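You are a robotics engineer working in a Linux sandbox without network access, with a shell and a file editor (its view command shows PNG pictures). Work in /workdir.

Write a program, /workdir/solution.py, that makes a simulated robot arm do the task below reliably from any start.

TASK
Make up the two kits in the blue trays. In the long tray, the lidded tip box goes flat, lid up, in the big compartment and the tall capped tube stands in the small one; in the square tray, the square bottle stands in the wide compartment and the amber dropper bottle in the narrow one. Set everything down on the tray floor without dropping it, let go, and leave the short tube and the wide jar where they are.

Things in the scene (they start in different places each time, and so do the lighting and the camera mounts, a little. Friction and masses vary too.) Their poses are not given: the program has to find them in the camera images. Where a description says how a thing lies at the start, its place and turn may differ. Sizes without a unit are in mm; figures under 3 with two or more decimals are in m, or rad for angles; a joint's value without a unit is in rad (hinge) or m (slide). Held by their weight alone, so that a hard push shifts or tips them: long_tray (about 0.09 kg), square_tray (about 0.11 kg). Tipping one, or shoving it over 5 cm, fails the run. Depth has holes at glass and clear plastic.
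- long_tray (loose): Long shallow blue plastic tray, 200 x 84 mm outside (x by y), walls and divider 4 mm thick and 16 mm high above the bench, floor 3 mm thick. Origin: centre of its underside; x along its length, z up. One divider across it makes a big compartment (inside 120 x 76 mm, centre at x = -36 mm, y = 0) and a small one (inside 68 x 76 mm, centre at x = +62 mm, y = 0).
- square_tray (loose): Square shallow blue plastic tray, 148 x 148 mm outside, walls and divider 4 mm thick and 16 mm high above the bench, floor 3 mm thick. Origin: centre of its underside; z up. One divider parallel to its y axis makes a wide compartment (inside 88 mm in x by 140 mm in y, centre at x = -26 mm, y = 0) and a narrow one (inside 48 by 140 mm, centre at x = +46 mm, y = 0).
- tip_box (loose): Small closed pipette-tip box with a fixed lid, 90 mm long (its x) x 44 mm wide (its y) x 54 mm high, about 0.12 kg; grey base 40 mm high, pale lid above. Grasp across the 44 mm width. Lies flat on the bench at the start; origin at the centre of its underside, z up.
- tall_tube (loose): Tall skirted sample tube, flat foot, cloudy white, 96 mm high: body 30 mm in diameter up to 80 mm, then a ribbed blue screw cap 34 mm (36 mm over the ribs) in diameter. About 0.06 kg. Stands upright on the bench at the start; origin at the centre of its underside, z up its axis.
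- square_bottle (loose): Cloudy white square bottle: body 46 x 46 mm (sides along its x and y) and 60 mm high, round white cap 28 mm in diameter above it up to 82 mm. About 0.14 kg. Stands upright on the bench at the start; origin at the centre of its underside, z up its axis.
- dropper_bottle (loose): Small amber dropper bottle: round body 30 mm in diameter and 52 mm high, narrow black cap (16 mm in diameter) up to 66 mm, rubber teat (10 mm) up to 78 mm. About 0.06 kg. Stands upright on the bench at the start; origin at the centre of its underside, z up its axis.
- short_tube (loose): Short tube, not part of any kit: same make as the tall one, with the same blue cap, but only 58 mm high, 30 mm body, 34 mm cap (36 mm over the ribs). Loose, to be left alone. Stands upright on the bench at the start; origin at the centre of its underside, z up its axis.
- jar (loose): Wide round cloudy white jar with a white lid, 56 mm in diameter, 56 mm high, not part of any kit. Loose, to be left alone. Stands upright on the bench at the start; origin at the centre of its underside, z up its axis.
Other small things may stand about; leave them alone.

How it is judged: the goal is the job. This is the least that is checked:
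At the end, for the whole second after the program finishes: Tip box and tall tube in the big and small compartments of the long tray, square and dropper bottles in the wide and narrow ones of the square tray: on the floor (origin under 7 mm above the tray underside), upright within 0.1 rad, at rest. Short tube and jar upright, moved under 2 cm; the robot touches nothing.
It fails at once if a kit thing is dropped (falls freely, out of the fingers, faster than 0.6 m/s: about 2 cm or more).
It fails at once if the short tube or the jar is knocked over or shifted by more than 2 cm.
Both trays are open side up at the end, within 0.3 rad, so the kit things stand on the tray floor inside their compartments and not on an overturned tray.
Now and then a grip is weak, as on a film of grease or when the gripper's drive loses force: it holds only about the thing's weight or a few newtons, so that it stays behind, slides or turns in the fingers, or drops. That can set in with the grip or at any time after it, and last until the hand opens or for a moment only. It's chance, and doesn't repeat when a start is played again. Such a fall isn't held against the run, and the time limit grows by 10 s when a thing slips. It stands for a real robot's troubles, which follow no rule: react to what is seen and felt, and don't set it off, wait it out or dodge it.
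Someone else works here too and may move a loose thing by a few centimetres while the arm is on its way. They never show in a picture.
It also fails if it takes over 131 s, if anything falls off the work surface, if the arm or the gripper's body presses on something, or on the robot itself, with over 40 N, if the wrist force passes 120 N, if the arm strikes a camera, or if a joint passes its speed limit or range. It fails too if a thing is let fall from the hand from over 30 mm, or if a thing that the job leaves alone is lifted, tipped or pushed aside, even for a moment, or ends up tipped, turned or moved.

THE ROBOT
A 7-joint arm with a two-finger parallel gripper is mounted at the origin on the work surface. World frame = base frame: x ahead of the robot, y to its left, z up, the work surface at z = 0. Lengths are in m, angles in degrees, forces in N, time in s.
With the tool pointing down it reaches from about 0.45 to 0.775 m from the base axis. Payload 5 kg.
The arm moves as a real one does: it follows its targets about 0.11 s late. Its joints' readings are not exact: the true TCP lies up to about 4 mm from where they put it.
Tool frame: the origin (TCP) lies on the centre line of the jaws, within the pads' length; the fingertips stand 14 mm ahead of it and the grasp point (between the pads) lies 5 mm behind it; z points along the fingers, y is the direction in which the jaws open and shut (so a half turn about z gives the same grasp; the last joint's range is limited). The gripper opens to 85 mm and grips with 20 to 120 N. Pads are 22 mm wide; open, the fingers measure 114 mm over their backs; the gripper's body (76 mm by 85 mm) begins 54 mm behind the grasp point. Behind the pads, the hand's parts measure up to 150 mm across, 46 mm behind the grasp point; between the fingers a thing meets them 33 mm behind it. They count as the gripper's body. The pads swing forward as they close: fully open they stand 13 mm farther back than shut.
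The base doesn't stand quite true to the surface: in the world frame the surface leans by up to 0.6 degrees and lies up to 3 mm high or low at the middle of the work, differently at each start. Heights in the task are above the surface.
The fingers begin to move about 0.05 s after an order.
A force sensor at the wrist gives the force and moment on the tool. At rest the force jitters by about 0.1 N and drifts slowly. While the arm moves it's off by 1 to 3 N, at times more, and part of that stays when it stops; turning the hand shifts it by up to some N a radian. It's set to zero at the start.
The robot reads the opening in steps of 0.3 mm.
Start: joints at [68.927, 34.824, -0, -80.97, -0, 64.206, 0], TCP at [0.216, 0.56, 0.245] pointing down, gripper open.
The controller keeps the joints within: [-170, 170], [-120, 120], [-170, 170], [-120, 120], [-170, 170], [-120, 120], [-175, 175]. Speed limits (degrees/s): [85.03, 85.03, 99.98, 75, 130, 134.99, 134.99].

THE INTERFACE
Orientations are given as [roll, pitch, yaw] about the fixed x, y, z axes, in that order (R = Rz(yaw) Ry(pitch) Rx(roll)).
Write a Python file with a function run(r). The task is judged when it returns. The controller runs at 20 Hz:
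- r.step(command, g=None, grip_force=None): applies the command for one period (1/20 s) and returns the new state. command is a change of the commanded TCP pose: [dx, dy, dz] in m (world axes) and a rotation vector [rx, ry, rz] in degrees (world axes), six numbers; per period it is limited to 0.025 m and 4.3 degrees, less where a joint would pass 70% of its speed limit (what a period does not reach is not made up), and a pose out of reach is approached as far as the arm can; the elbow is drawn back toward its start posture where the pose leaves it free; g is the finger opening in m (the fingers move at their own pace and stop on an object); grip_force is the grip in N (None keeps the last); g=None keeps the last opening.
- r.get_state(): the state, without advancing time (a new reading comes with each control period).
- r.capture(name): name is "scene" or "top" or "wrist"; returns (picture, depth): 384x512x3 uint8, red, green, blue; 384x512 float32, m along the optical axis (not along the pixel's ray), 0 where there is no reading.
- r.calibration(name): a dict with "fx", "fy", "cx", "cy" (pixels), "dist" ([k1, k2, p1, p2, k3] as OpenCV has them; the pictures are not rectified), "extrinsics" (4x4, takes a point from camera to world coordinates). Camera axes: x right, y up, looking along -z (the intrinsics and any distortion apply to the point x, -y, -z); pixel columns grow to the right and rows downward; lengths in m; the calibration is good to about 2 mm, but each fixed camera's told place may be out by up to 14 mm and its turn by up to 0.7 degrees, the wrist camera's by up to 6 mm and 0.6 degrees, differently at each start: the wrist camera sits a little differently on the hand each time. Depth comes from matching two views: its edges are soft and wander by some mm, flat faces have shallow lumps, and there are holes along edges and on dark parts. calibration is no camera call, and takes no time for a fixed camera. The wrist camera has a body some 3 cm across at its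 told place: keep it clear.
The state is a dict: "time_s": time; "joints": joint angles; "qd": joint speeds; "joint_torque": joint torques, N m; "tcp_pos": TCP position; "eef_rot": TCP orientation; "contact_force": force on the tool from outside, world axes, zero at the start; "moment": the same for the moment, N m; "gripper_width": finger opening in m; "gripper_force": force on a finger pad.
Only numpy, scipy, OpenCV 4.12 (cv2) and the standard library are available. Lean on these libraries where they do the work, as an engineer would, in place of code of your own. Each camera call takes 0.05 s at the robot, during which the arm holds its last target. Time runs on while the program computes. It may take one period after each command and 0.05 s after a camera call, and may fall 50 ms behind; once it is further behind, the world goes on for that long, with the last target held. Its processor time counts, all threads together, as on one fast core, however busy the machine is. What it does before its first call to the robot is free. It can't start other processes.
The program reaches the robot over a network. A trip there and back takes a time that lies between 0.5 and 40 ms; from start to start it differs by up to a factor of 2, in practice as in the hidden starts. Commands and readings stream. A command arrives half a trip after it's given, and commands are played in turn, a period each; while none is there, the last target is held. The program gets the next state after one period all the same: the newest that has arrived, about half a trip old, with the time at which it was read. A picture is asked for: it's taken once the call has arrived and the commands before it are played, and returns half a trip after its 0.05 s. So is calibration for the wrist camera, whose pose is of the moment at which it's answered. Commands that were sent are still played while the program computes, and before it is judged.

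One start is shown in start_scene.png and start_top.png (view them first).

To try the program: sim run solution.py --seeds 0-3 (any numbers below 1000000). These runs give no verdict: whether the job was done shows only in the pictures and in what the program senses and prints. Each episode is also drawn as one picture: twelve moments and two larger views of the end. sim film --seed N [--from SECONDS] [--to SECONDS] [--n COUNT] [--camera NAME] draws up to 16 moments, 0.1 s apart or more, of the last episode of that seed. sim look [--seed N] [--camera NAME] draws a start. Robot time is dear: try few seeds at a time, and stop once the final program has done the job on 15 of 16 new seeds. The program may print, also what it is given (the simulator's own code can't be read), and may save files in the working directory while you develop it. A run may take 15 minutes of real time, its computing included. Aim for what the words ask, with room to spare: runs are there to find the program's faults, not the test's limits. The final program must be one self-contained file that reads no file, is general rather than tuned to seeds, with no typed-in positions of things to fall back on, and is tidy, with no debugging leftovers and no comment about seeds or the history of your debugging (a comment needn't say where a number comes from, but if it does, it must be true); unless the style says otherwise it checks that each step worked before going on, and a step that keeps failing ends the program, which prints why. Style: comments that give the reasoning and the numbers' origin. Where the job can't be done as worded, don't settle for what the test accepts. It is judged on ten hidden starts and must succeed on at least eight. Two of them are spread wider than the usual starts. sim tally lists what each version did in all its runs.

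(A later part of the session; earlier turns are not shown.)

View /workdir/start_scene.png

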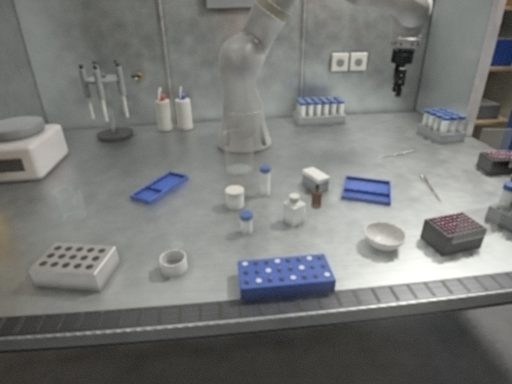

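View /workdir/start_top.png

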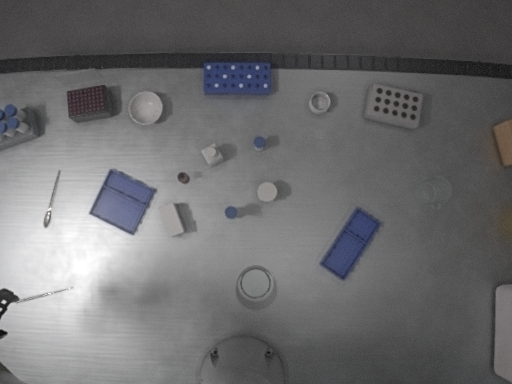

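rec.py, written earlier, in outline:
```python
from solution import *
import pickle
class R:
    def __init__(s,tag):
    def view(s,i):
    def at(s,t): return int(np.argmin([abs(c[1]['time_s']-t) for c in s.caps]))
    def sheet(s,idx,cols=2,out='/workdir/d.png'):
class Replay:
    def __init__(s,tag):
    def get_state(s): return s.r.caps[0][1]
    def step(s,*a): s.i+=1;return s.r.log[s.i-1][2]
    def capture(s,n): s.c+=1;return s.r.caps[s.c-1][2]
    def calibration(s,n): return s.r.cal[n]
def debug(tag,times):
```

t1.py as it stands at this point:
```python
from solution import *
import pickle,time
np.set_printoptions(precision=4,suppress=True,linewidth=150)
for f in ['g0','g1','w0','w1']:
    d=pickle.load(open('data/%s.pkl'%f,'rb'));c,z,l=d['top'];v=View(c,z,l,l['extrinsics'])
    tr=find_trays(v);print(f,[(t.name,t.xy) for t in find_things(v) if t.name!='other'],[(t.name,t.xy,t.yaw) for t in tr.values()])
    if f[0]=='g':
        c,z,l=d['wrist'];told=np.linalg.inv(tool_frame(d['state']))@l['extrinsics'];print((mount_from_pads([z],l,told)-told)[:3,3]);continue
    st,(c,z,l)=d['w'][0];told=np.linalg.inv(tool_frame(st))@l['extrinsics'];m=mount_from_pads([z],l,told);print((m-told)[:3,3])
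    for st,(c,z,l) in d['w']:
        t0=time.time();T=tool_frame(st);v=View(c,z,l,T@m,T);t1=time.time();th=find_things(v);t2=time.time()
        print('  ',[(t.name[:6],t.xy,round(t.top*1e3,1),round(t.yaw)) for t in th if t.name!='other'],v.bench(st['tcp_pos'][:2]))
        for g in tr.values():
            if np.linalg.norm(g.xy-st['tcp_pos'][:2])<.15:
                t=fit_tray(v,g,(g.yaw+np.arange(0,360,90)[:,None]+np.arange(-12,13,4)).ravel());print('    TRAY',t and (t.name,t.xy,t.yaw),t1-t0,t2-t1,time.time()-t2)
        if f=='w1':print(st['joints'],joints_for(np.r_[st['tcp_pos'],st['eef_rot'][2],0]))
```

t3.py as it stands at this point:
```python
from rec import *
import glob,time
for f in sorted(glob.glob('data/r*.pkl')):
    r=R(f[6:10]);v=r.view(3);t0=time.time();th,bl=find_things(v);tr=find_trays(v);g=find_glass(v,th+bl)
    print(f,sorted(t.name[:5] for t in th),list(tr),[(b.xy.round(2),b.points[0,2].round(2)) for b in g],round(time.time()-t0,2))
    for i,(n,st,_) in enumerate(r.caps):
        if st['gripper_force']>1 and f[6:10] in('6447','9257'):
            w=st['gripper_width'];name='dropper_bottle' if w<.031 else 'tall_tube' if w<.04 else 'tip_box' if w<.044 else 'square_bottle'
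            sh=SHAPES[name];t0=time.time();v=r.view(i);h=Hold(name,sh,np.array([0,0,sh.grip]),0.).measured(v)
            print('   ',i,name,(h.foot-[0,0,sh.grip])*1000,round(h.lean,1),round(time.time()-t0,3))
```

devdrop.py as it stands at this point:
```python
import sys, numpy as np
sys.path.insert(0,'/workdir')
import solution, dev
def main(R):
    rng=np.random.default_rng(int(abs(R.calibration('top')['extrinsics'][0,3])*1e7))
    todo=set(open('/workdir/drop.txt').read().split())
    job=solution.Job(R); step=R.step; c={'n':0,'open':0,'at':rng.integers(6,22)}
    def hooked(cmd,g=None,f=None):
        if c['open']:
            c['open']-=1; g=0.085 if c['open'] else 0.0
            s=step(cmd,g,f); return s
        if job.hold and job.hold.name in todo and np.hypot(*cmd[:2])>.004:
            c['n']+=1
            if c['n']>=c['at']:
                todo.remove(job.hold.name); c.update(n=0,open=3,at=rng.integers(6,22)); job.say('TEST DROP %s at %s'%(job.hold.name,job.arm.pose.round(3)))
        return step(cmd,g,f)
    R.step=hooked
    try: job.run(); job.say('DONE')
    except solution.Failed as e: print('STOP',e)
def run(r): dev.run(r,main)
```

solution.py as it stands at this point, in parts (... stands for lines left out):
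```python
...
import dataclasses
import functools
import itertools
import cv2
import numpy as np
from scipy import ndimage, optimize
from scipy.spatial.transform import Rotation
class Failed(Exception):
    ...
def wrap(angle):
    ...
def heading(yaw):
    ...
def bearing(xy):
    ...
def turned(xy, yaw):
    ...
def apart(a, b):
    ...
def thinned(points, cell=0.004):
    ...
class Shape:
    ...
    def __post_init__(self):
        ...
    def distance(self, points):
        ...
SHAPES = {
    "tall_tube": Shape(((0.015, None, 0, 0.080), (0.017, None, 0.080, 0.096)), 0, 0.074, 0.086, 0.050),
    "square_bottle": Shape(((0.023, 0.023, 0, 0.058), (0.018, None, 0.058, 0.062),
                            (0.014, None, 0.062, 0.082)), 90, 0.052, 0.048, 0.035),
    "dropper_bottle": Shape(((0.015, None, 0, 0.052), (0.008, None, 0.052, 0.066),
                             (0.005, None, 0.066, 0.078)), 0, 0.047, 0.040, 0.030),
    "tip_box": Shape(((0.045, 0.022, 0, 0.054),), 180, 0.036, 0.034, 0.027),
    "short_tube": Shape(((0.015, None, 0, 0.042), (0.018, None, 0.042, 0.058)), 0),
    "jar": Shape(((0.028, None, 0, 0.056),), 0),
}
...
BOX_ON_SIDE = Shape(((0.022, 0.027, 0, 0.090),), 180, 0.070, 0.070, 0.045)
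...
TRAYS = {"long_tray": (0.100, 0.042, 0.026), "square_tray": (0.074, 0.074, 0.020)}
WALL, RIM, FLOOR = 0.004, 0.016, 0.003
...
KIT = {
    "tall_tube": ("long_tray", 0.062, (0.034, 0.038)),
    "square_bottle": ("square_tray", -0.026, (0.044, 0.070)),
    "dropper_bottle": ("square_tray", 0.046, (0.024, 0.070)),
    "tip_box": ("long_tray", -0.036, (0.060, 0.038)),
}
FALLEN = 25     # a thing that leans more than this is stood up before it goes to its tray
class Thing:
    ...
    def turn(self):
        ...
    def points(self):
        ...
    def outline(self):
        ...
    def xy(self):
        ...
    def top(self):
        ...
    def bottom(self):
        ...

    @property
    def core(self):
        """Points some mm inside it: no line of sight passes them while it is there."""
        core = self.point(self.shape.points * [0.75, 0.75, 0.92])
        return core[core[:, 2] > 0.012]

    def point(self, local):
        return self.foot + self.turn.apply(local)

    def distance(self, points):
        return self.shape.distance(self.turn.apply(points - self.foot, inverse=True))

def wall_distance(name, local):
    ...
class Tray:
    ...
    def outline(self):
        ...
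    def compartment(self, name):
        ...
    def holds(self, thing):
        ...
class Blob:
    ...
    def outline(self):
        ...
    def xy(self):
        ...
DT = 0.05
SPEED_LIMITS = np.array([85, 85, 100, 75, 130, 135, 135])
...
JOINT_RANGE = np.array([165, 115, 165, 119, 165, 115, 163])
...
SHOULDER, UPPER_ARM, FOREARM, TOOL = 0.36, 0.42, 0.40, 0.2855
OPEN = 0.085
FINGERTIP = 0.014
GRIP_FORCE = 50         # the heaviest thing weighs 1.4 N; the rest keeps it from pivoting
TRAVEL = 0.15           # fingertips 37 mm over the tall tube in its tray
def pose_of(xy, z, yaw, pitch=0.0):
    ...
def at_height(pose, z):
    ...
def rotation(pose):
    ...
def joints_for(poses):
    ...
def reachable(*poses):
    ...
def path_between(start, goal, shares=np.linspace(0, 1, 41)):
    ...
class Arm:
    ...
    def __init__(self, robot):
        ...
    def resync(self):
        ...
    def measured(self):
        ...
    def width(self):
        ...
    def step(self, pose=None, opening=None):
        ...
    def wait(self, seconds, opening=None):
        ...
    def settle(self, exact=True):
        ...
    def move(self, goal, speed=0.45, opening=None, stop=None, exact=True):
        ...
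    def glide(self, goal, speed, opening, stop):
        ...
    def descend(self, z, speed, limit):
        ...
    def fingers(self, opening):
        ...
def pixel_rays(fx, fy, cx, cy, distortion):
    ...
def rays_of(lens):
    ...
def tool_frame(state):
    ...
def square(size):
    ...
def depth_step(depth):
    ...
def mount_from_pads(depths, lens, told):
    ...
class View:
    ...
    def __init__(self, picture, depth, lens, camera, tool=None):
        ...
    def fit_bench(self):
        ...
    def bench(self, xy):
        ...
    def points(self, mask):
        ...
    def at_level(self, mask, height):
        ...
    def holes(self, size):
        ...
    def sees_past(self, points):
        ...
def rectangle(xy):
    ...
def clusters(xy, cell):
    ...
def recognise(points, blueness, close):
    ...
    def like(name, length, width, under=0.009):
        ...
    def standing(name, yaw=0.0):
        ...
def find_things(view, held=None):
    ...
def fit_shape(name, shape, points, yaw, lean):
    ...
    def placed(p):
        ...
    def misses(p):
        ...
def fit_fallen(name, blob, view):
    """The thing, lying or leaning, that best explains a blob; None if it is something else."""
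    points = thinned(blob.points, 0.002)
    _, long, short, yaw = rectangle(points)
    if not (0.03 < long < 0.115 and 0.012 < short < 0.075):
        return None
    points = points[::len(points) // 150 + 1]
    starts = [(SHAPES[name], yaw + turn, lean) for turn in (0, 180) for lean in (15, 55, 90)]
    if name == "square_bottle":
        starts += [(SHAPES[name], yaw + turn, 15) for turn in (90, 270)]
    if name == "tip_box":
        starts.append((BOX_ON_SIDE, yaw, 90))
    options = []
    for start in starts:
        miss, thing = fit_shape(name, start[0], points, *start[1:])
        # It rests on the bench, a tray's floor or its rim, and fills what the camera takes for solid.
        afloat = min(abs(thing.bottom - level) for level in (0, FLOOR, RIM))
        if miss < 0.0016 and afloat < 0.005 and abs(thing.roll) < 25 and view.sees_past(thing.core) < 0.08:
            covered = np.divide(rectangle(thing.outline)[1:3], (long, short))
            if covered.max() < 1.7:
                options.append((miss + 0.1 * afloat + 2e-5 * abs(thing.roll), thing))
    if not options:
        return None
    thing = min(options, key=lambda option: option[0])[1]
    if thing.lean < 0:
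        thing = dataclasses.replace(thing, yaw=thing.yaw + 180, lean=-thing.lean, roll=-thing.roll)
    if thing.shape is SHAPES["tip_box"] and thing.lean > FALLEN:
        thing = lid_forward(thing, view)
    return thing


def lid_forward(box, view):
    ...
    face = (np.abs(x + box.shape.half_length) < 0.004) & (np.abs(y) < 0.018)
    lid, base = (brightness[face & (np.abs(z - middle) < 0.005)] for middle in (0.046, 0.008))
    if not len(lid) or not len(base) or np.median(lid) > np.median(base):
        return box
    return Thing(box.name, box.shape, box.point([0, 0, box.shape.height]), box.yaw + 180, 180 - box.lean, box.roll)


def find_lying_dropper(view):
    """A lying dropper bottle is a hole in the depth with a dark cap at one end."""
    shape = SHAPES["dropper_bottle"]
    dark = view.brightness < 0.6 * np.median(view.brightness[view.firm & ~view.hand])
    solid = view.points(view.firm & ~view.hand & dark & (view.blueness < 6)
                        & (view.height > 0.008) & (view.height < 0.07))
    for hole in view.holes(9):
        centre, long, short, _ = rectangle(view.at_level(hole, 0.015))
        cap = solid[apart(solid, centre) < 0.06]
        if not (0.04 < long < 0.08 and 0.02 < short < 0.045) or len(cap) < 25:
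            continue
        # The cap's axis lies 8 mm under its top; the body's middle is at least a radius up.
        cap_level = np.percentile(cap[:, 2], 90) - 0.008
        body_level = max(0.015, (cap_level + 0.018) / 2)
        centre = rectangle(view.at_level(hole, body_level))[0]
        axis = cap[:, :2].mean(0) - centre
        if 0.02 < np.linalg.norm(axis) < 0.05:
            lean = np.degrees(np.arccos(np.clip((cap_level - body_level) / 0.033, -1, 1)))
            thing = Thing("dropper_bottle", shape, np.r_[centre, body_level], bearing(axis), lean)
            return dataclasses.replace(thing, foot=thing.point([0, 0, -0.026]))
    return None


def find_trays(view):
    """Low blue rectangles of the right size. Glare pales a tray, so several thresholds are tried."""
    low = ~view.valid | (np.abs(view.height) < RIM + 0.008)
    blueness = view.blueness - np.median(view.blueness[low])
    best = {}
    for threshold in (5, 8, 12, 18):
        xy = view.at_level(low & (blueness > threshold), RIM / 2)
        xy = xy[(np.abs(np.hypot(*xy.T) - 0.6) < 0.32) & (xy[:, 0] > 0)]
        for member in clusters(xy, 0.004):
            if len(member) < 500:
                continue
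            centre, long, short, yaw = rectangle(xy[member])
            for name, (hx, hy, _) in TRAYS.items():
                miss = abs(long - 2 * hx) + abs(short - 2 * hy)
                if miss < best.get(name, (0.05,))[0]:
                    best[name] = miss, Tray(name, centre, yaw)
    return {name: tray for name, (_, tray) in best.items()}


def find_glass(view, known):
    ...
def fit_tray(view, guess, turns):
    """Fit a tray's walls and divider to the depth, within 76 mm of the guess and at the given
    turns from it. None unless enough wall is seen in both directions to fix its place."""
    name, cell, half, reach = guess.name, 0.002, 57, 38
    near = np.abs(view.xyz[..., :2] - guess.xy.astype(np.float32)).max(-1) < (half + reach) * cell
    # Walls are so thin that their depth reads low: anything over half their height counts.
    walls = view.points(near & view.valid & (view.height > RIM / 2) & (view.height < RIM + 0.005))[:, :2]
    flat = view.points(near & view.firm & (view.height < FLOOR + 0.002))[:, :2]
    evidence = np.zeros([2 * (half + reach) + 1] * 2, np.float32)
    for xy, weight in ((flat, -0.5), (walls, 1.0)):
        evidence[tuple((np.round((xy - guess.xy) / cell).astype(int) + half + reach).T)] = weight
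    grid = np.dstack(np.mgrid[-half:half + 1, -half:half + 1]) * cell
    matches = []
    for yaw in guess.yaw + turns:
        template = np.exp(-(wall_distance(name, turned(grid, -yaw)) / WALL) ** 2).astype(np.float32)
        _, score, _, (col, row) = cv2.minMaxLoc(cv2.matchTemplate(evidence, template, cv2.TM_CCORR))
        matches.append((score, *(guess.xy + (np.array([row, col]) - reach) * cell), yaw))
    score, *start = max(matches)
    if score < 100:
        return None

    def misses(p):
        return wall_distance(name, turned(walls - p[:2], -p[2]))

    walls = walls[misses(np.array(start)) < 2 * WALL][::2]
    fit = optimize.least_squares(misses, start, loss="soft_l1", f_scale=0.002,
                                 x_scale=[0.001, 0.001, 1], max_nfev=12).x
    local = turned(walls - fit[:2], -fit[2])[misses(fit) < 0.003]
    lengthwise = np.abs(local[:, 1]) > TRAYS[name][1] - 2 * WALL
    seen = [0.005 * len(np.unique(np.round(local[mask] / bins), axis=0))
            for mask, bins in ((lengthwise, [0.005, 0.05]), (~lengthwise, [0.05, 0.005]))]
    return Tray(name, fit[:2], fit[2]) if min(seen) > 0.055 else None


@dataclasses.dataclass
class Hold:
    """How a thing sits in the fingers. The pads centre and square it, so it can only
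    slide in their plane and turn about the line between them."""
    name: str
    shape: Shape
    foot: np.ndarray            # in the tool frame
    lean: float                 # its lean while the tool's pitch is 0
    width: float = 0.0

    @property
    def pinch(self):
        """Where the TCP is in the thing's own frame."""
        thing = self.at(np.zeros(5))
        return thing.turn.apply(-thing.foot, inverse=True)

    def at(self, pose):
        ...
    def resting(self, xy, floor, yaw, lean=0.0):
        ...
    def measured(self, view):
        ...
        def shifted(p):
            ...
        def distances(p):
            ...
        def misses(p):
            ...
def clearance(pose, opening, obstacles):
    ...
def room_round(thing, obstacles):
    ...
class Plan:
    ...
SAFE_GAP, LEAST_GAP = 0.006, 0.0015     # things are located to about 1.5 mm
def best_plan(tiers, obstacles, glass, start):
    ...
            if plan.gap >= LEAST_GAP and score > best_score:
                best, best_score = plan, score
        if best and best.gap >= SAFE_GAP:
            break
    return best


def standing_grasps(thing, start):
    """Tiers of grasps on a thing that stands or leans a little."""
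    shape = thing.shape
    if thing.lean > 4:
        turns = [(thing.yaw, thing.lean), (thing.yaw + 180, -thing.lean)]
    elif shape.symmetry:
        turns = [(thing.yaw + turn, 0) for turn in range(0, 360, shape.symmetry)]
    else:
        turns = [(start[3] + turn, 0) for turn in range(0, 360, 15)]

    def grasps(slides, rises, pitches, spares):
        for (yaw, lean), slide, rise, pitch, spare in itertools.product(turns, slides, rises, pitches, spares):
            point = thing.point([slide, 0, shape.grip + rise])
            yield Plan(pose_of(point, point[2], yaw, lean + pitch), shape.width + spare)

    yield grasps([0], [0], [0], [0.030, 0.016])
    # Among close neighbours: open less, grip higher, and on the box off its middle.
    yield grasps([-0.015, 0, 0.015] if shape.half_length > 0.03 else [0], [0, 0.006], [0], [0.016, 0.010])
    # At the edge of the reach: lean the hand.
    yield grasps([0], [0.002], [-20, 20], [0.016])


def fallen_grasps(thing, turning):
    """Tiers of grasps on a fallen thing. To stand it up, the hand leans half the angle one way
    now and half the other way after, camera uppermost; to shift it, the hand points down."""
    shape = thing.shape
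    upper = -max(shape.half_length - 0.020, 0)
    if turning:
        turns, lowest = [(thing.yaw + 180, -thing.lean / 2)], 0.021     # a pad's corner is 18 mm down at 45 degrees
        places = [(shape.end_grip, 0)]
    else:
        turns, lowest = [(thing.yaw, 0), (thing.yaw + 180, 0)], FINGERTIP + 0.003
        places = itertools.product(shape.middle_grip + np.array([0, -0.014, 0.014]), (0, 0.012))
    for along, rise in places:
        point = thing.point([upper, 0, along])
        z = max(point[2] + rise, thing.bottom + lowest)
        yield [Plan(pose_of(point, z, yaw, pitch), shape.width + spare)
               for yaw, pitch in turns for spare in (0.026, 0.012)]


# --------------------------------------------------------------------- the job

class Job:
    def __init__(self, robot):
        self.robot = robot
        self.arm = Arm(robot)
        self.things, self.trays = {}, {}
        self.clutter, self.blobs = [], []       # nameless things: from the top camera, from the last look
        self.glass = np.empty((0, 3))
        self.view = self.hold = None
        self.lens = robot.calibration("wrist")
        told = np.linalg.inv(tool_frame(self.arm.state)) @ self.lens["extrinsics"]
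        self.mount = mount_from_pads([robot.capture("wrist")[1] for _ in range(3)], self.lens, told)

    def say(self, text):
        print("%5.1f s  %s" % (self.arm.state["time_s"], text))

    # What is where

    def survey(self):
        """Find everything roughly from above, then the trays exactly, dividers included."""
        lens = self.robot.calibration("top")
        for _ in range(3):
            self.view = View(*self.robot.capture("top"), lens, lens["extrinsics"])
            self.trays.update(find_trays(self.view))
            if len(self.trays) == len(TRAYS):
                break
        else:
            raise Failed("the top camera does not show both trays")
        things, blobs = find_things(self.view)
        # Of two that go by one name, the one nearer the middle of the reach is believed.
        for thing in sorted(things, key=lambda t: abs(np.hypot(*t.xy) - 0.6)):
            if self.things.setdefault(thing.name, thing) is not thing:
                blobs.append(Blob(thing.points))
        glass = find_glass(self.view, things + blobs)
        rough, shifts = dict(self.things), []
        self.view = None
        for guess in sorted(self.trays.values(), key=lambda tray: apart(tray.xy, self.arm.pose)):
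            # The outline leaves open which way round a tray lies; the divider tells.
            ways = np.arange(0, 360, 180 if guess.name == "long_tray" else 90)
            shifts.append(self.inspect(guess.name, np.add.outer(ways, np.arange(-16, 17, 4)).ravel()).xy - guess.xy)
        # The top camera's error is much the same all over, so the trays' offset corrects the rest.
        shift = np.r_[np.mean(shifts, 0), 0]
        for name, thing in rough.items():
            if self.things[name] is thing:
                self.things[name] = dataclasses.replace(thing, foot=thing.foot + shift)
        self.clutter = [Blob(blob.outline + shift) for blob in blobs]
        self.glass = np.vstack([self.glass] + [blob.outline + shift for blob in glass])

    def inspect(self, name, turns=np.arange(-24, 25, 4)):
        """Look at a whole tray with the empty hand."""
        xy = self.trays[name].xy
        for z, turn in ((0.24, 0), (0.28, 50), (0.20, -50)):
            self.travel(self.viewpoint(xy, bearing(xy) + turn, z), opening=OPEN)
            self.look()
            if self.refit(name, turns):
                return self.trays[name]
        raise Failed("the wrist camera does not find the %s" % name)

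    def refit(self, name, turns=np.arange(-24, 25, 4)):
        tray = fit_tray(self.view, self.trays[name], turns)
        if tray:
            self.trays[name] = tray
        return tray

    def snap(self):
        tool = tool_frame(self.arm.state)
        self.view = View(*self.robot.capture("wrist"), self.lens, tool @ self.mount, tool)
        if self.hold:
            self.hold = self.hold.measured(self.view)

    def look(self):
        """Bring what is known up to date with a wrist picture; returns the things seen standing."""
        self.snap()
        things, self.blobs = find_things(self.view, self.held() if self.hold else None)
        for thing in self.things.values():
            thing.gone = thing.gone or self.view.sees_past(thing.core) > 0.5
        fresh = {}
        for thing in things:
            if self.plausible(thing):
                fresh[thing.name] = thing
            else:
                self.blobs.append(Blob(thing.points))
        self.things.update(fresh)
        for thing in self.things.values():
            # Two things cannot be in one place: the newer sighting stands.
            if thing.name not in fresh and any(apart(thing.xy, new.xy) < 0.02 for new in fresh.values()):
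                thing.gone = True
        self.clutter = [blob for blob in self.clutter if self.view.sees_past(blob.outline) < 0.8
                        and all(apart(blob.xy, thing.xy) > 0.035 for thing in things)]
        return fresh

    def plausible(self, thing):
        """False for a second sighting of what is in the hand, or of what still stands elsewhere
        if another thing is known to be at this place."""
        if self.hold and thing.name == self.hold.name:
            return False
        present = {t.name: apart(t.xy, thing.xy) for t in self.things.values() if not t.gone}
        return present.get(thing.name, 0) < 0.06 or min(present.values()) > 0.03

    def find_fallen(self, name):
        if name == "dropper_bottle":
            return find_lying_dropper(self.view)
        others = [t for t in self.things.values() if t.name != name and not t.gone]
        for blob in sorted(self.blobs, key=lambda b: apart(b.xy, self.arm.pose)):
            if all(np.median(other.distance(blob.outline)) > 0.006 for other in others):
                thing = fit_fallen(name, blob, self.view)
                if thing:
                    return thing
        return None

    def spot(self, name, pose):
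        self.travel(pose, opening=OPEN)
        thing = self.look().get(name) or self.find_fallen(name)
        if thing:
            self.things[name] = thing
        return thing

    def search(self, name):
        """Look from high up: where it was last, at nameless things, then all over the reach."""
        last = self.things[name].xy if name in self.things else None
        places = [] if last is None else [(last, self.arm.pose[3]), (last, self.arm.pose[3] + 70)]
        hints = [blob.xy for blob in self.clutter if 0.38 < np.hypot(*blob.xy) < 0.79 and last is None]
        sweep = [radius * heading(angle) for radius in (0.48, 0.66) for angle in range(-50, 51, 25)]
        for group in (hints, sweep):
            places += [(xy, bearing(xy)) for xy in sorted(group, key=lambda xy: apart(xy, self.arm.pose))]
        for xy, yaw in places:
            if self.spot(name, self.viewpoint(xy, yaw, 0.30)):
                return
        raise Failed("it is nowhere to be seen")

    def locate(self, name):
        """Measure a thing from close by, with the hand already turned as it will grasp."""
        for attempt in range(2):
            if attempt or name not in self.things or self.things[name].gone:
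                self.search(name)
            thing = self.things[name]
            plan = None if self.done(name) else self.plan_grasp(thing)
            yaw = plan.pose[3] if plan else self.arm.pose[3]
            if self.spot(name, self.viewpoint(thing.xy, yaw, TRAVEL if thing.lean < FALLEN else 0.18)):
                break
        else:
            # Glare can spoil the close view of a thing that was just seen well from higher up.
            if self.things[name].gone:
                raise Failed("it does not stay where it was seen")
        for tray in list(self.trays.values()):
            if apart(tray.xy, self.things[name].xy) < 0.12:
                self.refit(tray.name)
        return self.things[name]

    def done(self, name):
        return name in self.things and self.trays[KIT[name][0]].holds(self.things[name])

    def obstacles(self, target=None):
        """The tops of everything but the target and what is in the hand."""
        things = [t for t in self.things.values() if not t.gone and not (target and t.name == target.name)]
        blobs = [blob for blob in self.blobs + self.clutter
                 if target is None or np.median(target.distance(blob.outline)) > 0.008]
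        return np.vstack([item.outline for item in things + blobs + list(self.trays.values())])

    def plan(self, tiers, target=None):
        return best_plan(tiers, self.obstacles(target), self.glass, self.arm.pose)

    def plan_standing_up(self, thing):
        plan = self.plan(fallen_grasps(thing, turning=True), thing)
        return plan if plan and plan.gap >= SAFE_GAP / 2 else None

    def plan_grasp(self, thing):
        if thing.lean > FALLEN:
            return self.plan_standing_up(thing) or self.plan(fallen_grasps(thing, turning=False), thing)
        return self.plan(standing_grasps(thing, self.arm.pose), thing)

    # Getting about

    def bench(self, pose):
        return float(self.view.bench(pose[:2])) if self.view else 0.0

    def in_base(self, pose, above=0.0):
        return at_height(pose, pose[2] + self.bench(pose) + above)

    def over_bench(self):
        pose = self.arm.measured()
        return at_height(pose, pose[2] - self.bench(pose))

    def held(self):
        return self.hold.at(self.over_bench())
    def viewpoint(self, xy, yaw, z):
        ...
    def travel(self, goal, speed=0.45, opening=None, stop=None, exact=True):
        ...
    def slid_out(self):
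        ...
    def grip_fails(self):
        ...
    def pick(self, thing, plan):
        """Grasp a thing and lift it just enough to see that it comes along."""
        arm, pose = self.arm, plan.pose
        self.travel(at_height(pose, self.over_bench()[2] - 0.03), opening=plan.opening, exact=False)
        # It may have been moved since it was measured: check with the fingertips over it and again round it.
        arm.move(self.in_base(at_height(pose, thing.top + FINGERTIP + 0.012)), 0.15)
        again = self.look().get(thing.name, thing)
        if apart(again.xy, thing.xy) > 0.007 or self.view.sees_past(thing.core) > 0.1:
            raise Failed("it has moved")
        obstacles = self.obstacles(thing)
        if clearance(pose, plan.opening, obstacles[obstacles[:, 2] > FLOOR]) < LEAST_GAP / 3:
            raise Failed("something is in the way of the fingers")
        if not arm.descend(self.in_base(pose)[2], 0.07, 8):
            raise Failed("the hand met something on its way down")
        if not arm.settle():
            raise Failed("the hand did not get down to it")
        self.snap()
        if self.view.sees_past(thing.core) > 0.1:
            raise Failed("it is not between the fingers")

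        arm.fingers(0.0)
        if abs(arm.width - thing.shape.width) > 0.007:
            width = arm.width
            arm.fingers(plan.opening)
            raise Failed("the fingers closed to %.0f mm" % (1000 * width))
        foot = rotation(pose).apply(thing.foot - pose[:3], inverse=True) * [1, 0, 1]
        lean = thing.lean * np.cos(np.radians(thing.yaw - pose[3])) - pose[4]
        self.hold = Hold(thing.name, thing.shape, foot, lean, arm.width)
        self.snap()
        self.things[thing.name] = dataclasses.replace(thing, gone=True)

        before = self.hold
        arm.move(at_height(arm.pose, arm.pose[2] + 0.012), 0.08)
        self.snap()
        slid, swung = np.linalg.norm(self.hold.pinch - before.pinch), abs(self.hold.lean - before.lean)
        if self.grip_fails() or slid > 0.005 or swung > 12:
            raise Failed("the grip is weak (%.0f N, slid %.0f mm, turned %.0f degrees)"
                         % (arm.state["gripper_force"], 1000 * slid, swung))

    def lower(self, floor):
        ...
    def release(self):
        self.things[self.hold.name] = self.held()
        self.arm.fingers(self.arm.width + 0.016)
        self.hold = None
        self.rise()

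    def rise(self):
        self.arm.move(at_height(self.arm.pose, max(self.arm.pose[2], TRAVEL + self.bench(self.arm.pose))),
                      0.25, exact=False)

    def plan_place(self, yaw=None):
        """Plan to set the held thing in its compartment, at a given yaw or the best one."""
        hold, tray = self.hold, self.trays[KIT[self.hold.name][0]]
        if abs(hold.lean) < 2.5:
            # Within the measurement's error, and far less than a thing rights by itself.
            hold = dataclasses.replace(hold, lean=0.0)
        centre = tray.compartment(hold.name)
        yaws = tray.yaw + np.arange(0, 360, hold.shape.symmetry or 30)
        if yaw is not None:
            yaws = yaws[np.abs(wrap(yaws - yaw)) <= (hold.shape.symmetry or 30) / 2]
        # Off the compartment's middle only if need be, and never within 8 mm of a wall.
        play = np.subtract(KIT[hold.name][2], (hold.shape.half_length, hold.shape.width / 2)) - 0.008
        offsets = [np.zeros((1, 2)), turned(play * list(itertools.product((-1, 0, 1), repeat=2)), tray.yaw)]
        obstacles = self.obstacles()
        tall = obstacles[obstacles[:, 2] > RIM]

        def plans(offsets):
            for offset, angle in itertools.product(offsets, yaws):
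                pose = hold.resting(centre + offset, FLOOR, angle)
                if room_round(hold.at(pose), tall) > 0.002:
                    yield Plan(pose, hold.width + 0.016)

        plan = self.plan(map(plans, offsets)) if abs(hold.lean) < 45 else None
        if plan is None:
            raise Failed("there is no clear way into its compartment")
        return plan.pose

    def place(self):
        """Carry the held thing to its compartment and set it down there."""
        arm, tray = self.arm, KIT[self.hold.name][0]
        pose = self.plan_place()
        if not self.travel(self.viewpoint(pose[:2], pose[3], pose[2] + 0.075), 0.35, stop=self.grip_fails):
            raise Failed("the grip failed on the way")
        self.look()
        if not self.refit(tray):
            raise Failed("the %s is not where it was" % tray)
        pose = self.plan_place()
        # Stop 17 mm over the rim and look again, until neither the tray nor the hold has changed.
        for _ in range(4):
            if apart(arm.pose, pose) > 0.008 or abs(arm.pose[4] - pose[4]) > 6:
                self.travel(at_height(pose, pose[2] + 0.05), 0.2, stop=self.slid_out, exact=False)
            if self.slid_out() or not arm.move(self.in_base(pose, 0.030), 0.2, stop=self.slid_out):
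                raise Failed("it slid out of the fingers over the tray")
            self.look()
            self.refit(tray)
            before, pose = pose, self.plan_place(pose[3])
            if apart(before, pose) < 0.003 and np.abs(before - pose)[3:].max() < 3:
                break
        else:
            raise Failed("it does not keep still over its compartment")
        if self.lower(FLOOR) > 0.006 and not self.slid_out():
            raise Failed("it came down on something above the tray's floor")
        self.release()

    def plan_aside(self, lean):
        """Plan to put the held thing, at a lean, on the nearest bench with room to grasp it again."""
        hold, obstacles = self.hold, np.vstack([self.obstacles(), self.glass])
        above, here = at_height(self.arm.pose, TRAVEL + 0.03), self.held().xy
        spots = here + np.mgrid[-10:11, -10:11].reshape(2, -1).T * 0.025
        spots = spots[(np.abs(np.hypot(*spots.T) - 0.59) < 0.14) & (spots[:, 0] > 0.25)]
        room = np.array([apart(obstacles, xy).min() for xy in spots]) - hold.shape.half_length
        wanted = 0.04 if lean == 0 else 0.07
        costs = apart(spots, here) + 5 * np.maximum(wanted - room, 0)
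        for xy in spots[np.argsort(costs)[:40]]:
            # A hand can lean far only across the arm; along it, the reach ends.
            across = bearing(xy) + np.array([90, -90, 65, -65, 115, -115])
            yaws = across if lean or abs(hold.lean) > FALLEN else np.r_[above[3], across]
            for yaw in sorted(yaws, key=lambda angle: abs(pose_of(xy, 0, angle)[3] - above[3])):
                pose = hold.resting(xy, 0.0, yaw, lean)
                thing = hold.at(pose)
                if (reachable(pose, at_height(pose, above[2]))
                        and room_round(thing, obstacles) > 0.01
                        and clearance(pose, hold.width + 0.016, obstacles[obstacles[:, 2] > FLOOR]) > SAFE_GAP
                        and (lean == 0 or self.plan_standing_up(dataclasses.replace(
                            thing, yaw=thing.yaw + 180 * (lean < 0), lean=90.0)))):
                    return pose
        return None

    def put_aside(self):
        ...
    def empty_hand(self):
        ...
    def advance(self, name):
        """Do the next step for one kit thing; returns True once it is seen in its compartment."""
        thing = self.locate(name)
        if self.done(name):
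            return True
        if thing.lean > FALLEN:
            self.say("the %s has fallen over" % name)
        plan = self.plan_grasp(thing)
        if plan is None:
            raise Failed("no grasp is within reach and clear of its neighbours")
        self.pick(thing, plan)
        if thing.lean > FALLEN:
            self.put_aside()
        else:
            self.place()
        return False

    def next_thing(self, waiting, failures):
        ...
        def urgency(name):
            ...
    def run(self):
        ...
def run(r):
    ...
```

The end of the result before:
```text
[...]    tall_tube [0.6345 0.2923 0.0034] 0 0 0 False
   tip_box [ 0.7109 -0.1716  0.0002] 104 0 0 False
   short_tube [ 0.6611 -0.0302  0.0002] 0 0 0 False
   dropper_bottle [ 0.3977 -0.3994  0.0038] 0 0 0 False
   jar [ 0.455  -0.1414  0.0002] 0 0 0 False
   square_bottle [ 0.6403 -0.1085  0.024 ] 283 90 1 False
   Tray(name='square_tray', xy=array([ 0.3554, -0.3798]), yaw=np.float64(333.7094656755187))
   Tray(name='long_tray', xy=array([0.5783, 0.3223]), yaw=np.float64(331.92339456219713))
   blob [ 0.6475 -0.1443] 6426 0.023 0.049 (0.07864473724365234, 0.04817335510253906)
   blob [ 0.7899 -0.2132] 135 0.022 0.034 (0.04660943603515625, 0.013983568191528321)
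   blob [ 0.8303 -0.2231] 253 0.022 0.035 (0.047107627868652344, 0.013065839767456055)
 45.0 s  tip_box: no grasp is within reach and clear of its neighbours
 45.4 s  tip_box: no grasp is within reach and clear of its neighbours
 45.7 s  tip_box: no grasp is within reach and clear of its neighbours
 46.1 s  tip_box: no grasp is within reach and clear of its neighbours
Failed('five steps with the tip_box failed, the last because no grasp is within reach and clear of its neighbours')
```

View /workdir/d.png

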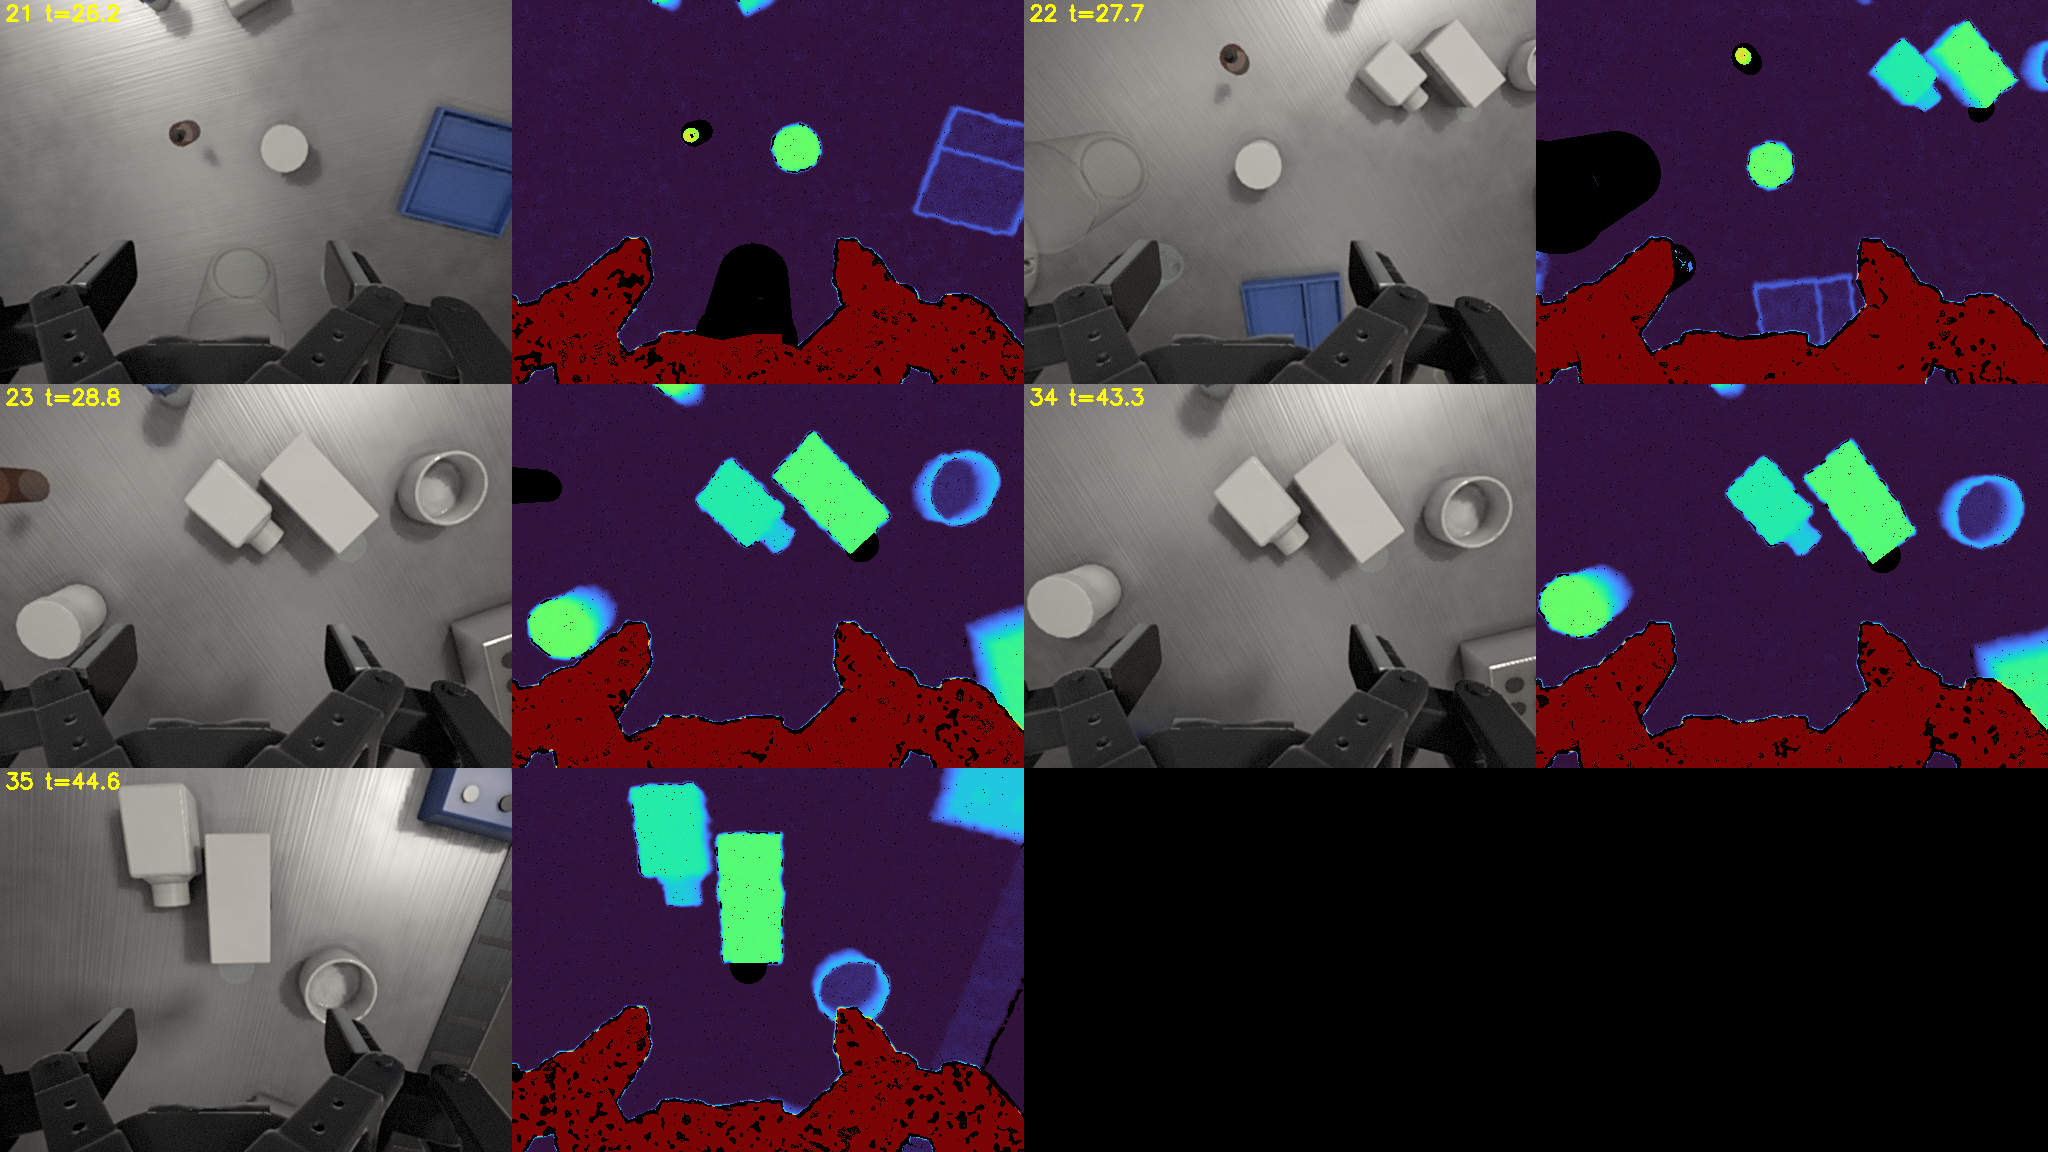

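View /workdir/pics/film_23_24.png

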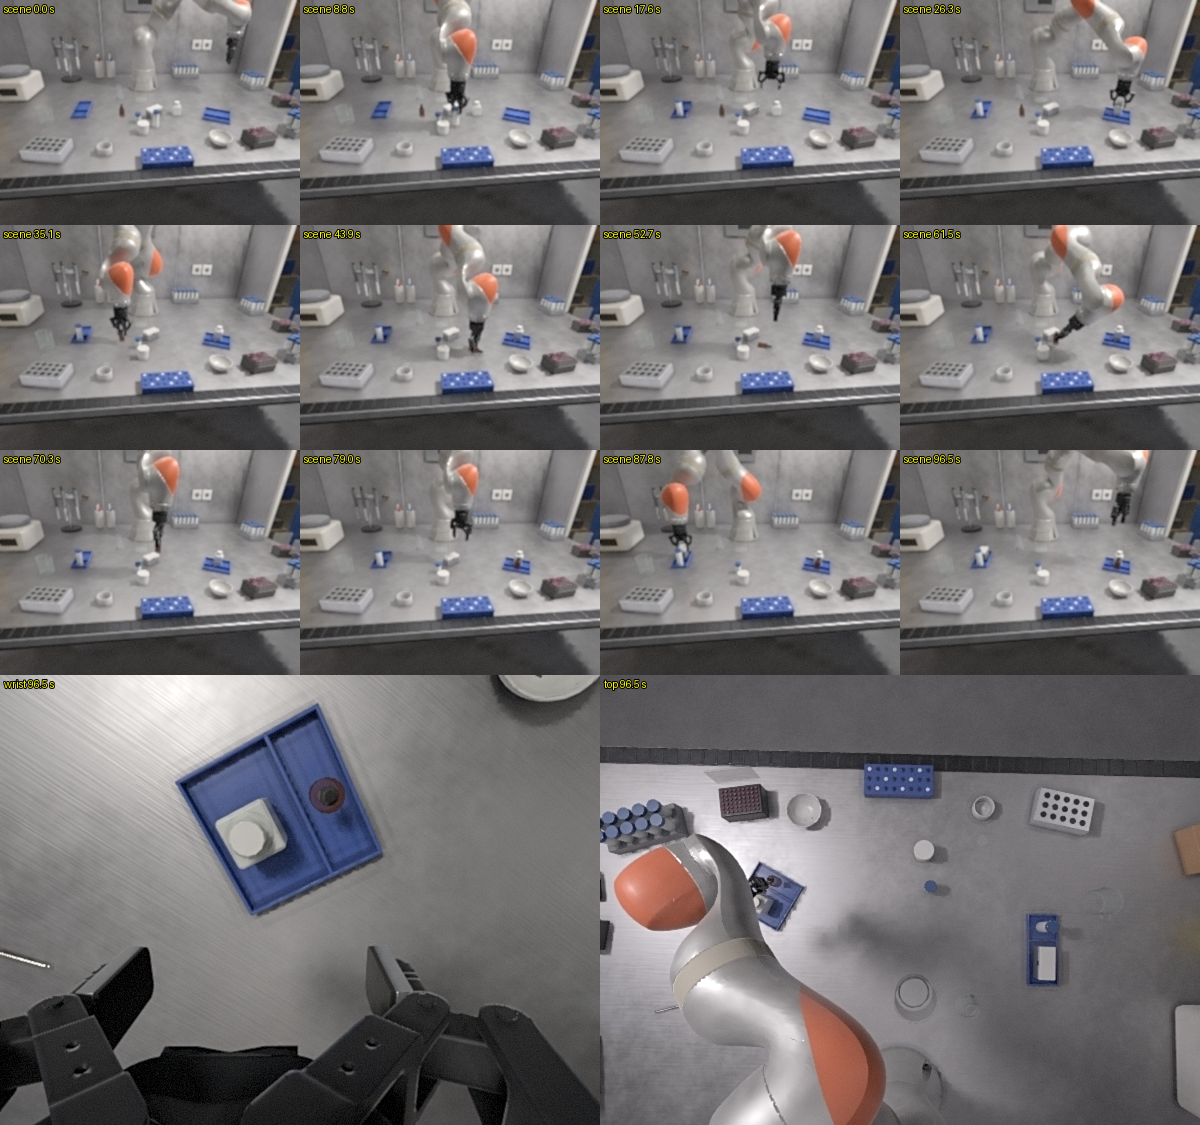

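```bash
cd /workdir; python3 - <<'E'
s=open('/workdir/solution.py').read()
def rep(a,b):
    global s
    assert s.count(a)==1,(s.count(a),a)
    s=s.replace(a,b)
def between(a,b,new):
    global s
    i=s.index(a);j=s.index(b,i);s=s[:i]+new+s[j:]
rep("def standing_grasps(thing, start):","def standing_grasps(thing, start, pitches):")
rep("def grasps(slides, rises, pitches, spares):","def grasps(slides, rises, spares):")
between("    yield grasps([0], [0], [0], [0.030","def fallen_grasps",'''    yield grasps([0], [0], [0.030, 0.016])
    # Among close neighbours: open less, grip higher, and take the long box off its middle.
    for slide in (0, 0.015, 0.030) if shape.half_length > 0.03 else (0,):
        yield grasps({-slide, slide}, [0, 0.006], [0.016, 0.010])


''')
rep("np.array([0, -0.014, 0.014])","np.array([0, -0.012, 0.012, -0.024])")
between("    def plan_grasp(self, thing):","    # Getting about",'''    def plan_grasp(self, thing):
        if thing.lean > FALLEN:
            return self.plan_standing_up(thing) or self.plan(fallen_grasps(thing, turning=False), thing)
        # The hand leans only if, pointing down, it cannot get to the thing or to its compartment.
        upright = Thing(thing.name, thing.shape, np.array([0, 0, -thing.shape.grip]))
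        for pitches in ((0,), (-20, 20)):
            usable = [pitch for pitch in pitches
                      if self.plan_place(Hold.of(upright, np.r_[0, 0, 0, 0, pitch], thing.shape.width), target=thing)]
            plan = self.plan(standing_grasps(thing, self.arm.pose, usable), thing)
            if plan:
                return plan
        return None

''')
rep('''    width: float = 0.0

''','''    width: float

    @classmethod
    def of(cls, thing, pose, width):
        foot = rotation(pose).apply(thing.foot - pose[:3], inverse=True) * [1, 0, 1]
        lean = thing.lean * np.cos(np.radians(thing.yaw - pose[3])) - pose[4]
        return cls(thing.name, thing.shape, foot, lean, width)

''')
between("        foot = rotation(pose).apply(thing.foot - pose[:3], inverse=True) * [1, 0, 1]\n        lean = thing.lean * np.cos(np.radians(thing.yaw - pose[3])) - pose[4]\n        self.hold","        self.snap()\n        self.things[thing.name]","        self.hold = Hold.of(thing, pose, arm.width)\n")
rep('''    def plan_place(self, yaw=None):
        """Plan to set the held thing in its compartment, at a given yaw or the best one."""
        hold, tray = self.hold, self.trays[KIT[self.hold.name][0]]
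''','''    def plan_place(self, hold, yaw=None, target=None):
        """Plan to set a held thing in its compartment, near a given yaw or at the best one."""
        tray = self.trays[KIT[hold.name][0]]
''')
rep('''        obstacles = self.obstacles()
        tall =''','''        obstacles = self.obstacles(target)
        tall =''')
rep('''        plan = self.plan(map(plans, offsets)) if abs(hold.lean) < 45 else None
        if plan is None:''','''        return self.plan(map(plans, offsets), target) if abs(hold.lean) < 45 else None

    def place_pose(self, yaw=None):
        plan = self.plan_place(self.hold, yaw)
        if plan is None:''')
s=s.replace("pose = self.plan_place()","pose = self.place_pose()").replace("self.plan_place(pose[3])","self.place_pose(pose[3])")
rep("no grasp is within reach and clear of its neighbours","no grasp is clear and within reach both here and at its compartment")
rep('''    def point(self, local):''','''    def leaning_forward(self):
        """The same thing, described from the side that makes its lean positive."""
        if self.lean >= 0:
            return self
        return dataclasses.replace(self, yaw=self.yaw + 180, lean=-self.lean, roll=-self.roll)

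    def point(self, local):''')
between("    thing = min(options, key=lambda option: option[0])[1]\n","def find_lying_dropper",'''    thing = min(options, key=lambda option: option[0])[1].leaning_forward()
    return lid_right(thing, view) if thing.shape is SHAPES["tip_box"] else thing


def lid_right(box, view):
    """A box fits either way up. One that lies flat is taken to be lid up; on one that stands
    on its end, the lid is the paler 14 mm of the upper face."""
    mask = view.firm & (view.height > box.top - 0.03)
    points, brightness = view.points(mask), view.brightness[mask]
    x, y, z = box.turn.apply(points - box.foot, inverse=True).T
    face = (np.abs(x + box.shape.half_length) < 0.004) & (np.abs(y) < 0.018)
    lid, base = (brightness[face & (np.abs(z - middle) < 0.005)] for middle in (0.046, 0.008))
    if abs(box.lean - 90) < 45 and len(lid) and len(base):
        right = np.median(lid) > np.median(base)
    else:
        right = box.lean < 90
    if right:
        return box
    foot = box.point([0, 0, box.shape.height])
    return Thing(box.name, box.shape, foot, box.yaw + 180, 180 - box.lean, box.roll).leaning_forward()


''')
rep("self.things[self.hold.name] = self.held()\n","self.things[self.hold.name] = self.held().leaning_forward()\n")
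rep('''self.plan_standing_up(dataclasses.replace(
                            thing, yaw=thing.yaw + 180 * (lean < 0), lean=90.0)))):''','''self.plan_standing_up(thing.leaning_forward()))):''')
between('''        lens = self.robot.calibration("top")''',"        # Of two that go",'''        top = self.fixed_view("top")
        self.trays = find_trays(top)
        if len(self.trays) < len(TRAYS):
            # Glare that hides a tray from one camera falls elsewhere for the other.
            self.trays = find_trays(self.fixed_view("scene")) | self.trays
        if len(self.trays) < len(TRAYS):
            raise Failed("the fixed cameras do not show both trays")
        things, blobs = find_things(top)
''')
between("        glass = find_glass(self.view","        self.clutter = [Blob(blob.outline + shift)",'''        glass = find_glass(top, things + blobs)
        rough = self.things | self.trays
        for tray in sorted(self.trays.values(), key=lambda t: apart(t.xy, self.arm.pose)):
            # The outline leaves open which way round a tray lies; the divider tells.
            ways = np.arange(0, 360, 180 if tray.name == "long_tray" else 90)
            self.inspect(tray.name, np.add.outer(ways, np.arange(-16, 17, 4)).ravel())
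        # The top camera's error is much the same all over: what was seen twice corrects the rest.
        better = self.things | self.trays
        shift = np.r_[np.median([better[n].xy - old.xy for n, old in rough.items() if better[n] is not old], 0), 0]
        for name, thing in self.things.items():
            if rough.get(name) is thing:
                self.things[name] = dataclasses.replace(thing, foot=thing.foot + shift)
''')
rep('''    def survey(self):''','''    def fixed_view(self, camera):
        lens = self.robot.calibration(camera)
        return View(*self.robot.capture(camera), lens, lens["extrinsics"])

    def survey(self):''')
rep("clusters(xy, 0.004):\n            if len(member) < 500","clusters(xy, 0.006):\n            if len(member) < 300")
open('/workdir/solution.py','w').write(s)
E
python3 - <<'E'
from rec import *
import glob
for f in ['g0','g1','w0']:
    d=pickle.load(open('data/%s.pkl'%f,'rb'))
    for n in('top','scene'):
        c,z,l=d[n];print(f,n,[(t.name,t.xy,round(t.yaw)) for t in find_trays(View(c,z,l,l['extrinsics'])).values()])
for f in glob.glob('data/r*.pkl'): print(len(find_trays(R(f[6:10]).view(3))),end=' ')
E
echo tip_box > drop.txt; sed -i 's/rng.integers(6,22)/rng.integers(5,12)/g' devdrop.py; sim run devdrop.py --seeds 25,26
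cat > devlay.py <<'E'
import sys, numpy as np, dataclasses
sys.path.insert(0,'/workdir')
import solution as S, dev
def main(R):
    j=S.Job(R); j.survey(); n='tip_box'
    def tip(t):
        for yaw in sorted((t.yaw,t.yaw+180),key=lambda y:abs(S.wrap(y-j.arm.pose[3]))):
          for pitch in (-45,45):
            p=t.point([0,0,t.shape.height-.018]); p[:2]-=np.sign(-pitch)*S.heading(yaw)*max(t.shape.half_length-.02,0)
            plan=j.plan([[S.Plan(S.pose_of(p,p[2],yaw,pitch),t.shape.width+.02)]],t)
            if plan: break
          if plan: break
        j.pick(t,plan); pose=j.plan_aside(90*np.sign(j.hold.lean))
        j.travel(S.at_height(pose,pose[2]+.05)); j.arm.move(j.in_base(pose,.025),.2); j.look(); j.lower(0); j.release(); j.say('TEST laid')
    t=j.locate(n); j.pick(t,j.plan_grasp(t))
    j.hold.lean+=1e-3
    old=S.FALLEN; S.FALLEN=-1; pose=j.plan_aside(0); S.FALLEN=old
    j.travel(S.at_height(pose,pose[2]+.05)); j.arm.move(j.in_base(pose,.025),.2); j.look(); j.lower(0); j.release()
    tip(j.locate(n)); t=j.locate(n); j.say('end: %s %s %s'%(t.foot,t.yaw,t.lean))
    t=S.Thing(n,S.BOX_ON_SIDE,np.r_[t.xy,0],t.yaw+90); j.pick(t,j.plan([[S.Plan(S.pose_of(t.xy,.07,t.yaw+k),.075) for k in(0,180)]],t))
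    S.FALLEN=-1; pose=j.plan_aside(0); S.FALLEN=old
    j.travel(S.at_height(pose,pose[2]+.05)); j.arm.move(j.in_base(pose,.025),.2); j.look(); j.lower(0); j.release()
    tip(j.things[n]); j.things[n].gone=True
    for _ in range(6):
        try:
            if j.advance(n): j.say('DONE'); break
            t=j.things[n]; j.say('step %s %s'%(t.shape.height,t.lean))
        except S.Failed as e: j.say(str(e)); j.empty_hand()
def run(r): dev.run(r,main)
E
sim run devlay.py --seeds 12
```

```text
g0 top [('square_tray', array([ 0.4316, -0.1925]), 105), ('long_tray', array([0.4457, 0.2123]), 147)]
g0 scene [('long_tray', array([ 0.8945, -0.0071]), 60)]
g1 top [('long_tray', array([0.8655, 0.0397]), 92), ('square_tray', array([0.452 , 0.4422]), 83)]
g1 scene [('long_tray', array([0.8607, 0.0134]), 89), ('square_tray', array([0.4616, 0.423 ]), 172)]
w0 top [('square_tray', array([0.4166, 0.2954]), 59), ('long_tray', array([ 0.5142, -0.3343]), 165)]
w0 scene []
2 2 2 2 2 2 2 2 2 2 2 2 2 2 seed 25: ran (105.33 s, 0.25 s of it while the program computed)
  peaks (forces smoothed over 0.04 s; joint_speed as a share of its limit): {'wrist_N': 16.98, 'joint_speed': 0.67}
  printed:
     16.2 s  the tall_tube is in its compartment
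     28.3 s  the square_bottle is in its compartment
     41.3 s  the dropper_bottle is in its compartment
     47.3 s  TEST DROP tip_box at [0.634 0.05  0.173 3.681 0.   ]
     47.8 s  tip_box: the grip failed on the way
     48.2 s  the tip_box has slipped out of the fingers
     50.7 s  the tip_box has fallen over
     64.5 s  the tip_box has fallen over
     75.6 s  the tip_box has fallen over
     99.6 s  the tip_box is in its compartment
    103.9 s  DONE
    REC 3755
seed 26: ran (132.18 s, 0.29 s of it while the program computed)
  peaks (forces smoothed over 0.04 s; joint_speed as a share of its limit): {'wrist_N': 12.15, 'joint_speed': 0.69}
  printed:
      8.5 s  tall_tube: the grip failed on the way
     25.3 s  the tall_tube is in its compartment
     37.4 s  the square_bottle is in its compartment
     49.2 s  the dropper_bottle is in its compartment
     55.5 s  TEST DROP tip_box at [5.0300e-01 5.6000e-02 1.6800e-01 6.2296e+01 0.0000e+00]
     56.1 s  tip_box: the grip failed on the way
     56.5 s  the tip_box has slipped out of the fingers
     60.6 s  the tip_box has fallen over
     72.4 s  the tip_box has fallen over
     79.8 s  tip_box: the pose [ 5.79000e-01  3.60000e-02  2.07000e-01  1.57524e+02 -4.50040e+01] is out of reach
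     85.0 s  the tip_box has fallen over
     95.0 s  the tip_box has fallen over
    112.2 s  tip_box: the grip is weak (3 N, slid 12 mm, turned 0 degrees)
    127.3 s  the tip_box is in its compartment
    130.7 s  DONE
    REC 2082
seed 25 drawn, picture: /workdir/pics/film_25_25.png
seed 26 drawn, picture: /workdir/pics/film_25_26.png
2 run
seed 12: ran (91.22 s, 0.12 s of it while the program computed)
  peaks (forces smoothed over 0.04 s; joint_speed as a share of its limit): {'wrist_N': 22.67, 'joint_speed': 0.7}
  printed:
     23.9 s  TEST laid
     27.3 s  end: [ 0.34356777 -0.29928975  0.04585443] 44.452505811319796 90.02636116307752
     48.6 s  TEST laid
     53.4 s  the tip_box has fallen over
     63.8 s  step 0.09 0.1270074152199996
     65.1 s  the tip_box has fallen over
     78.0 s  step 0.054 0.17750407174099792
     89.2 s  step 0.054 0.3183992486999282
     89.8 s  DONE
    REC 6358
seed 12 drawn, picture: /workdir/pics/film_26_12.png
1 run
```

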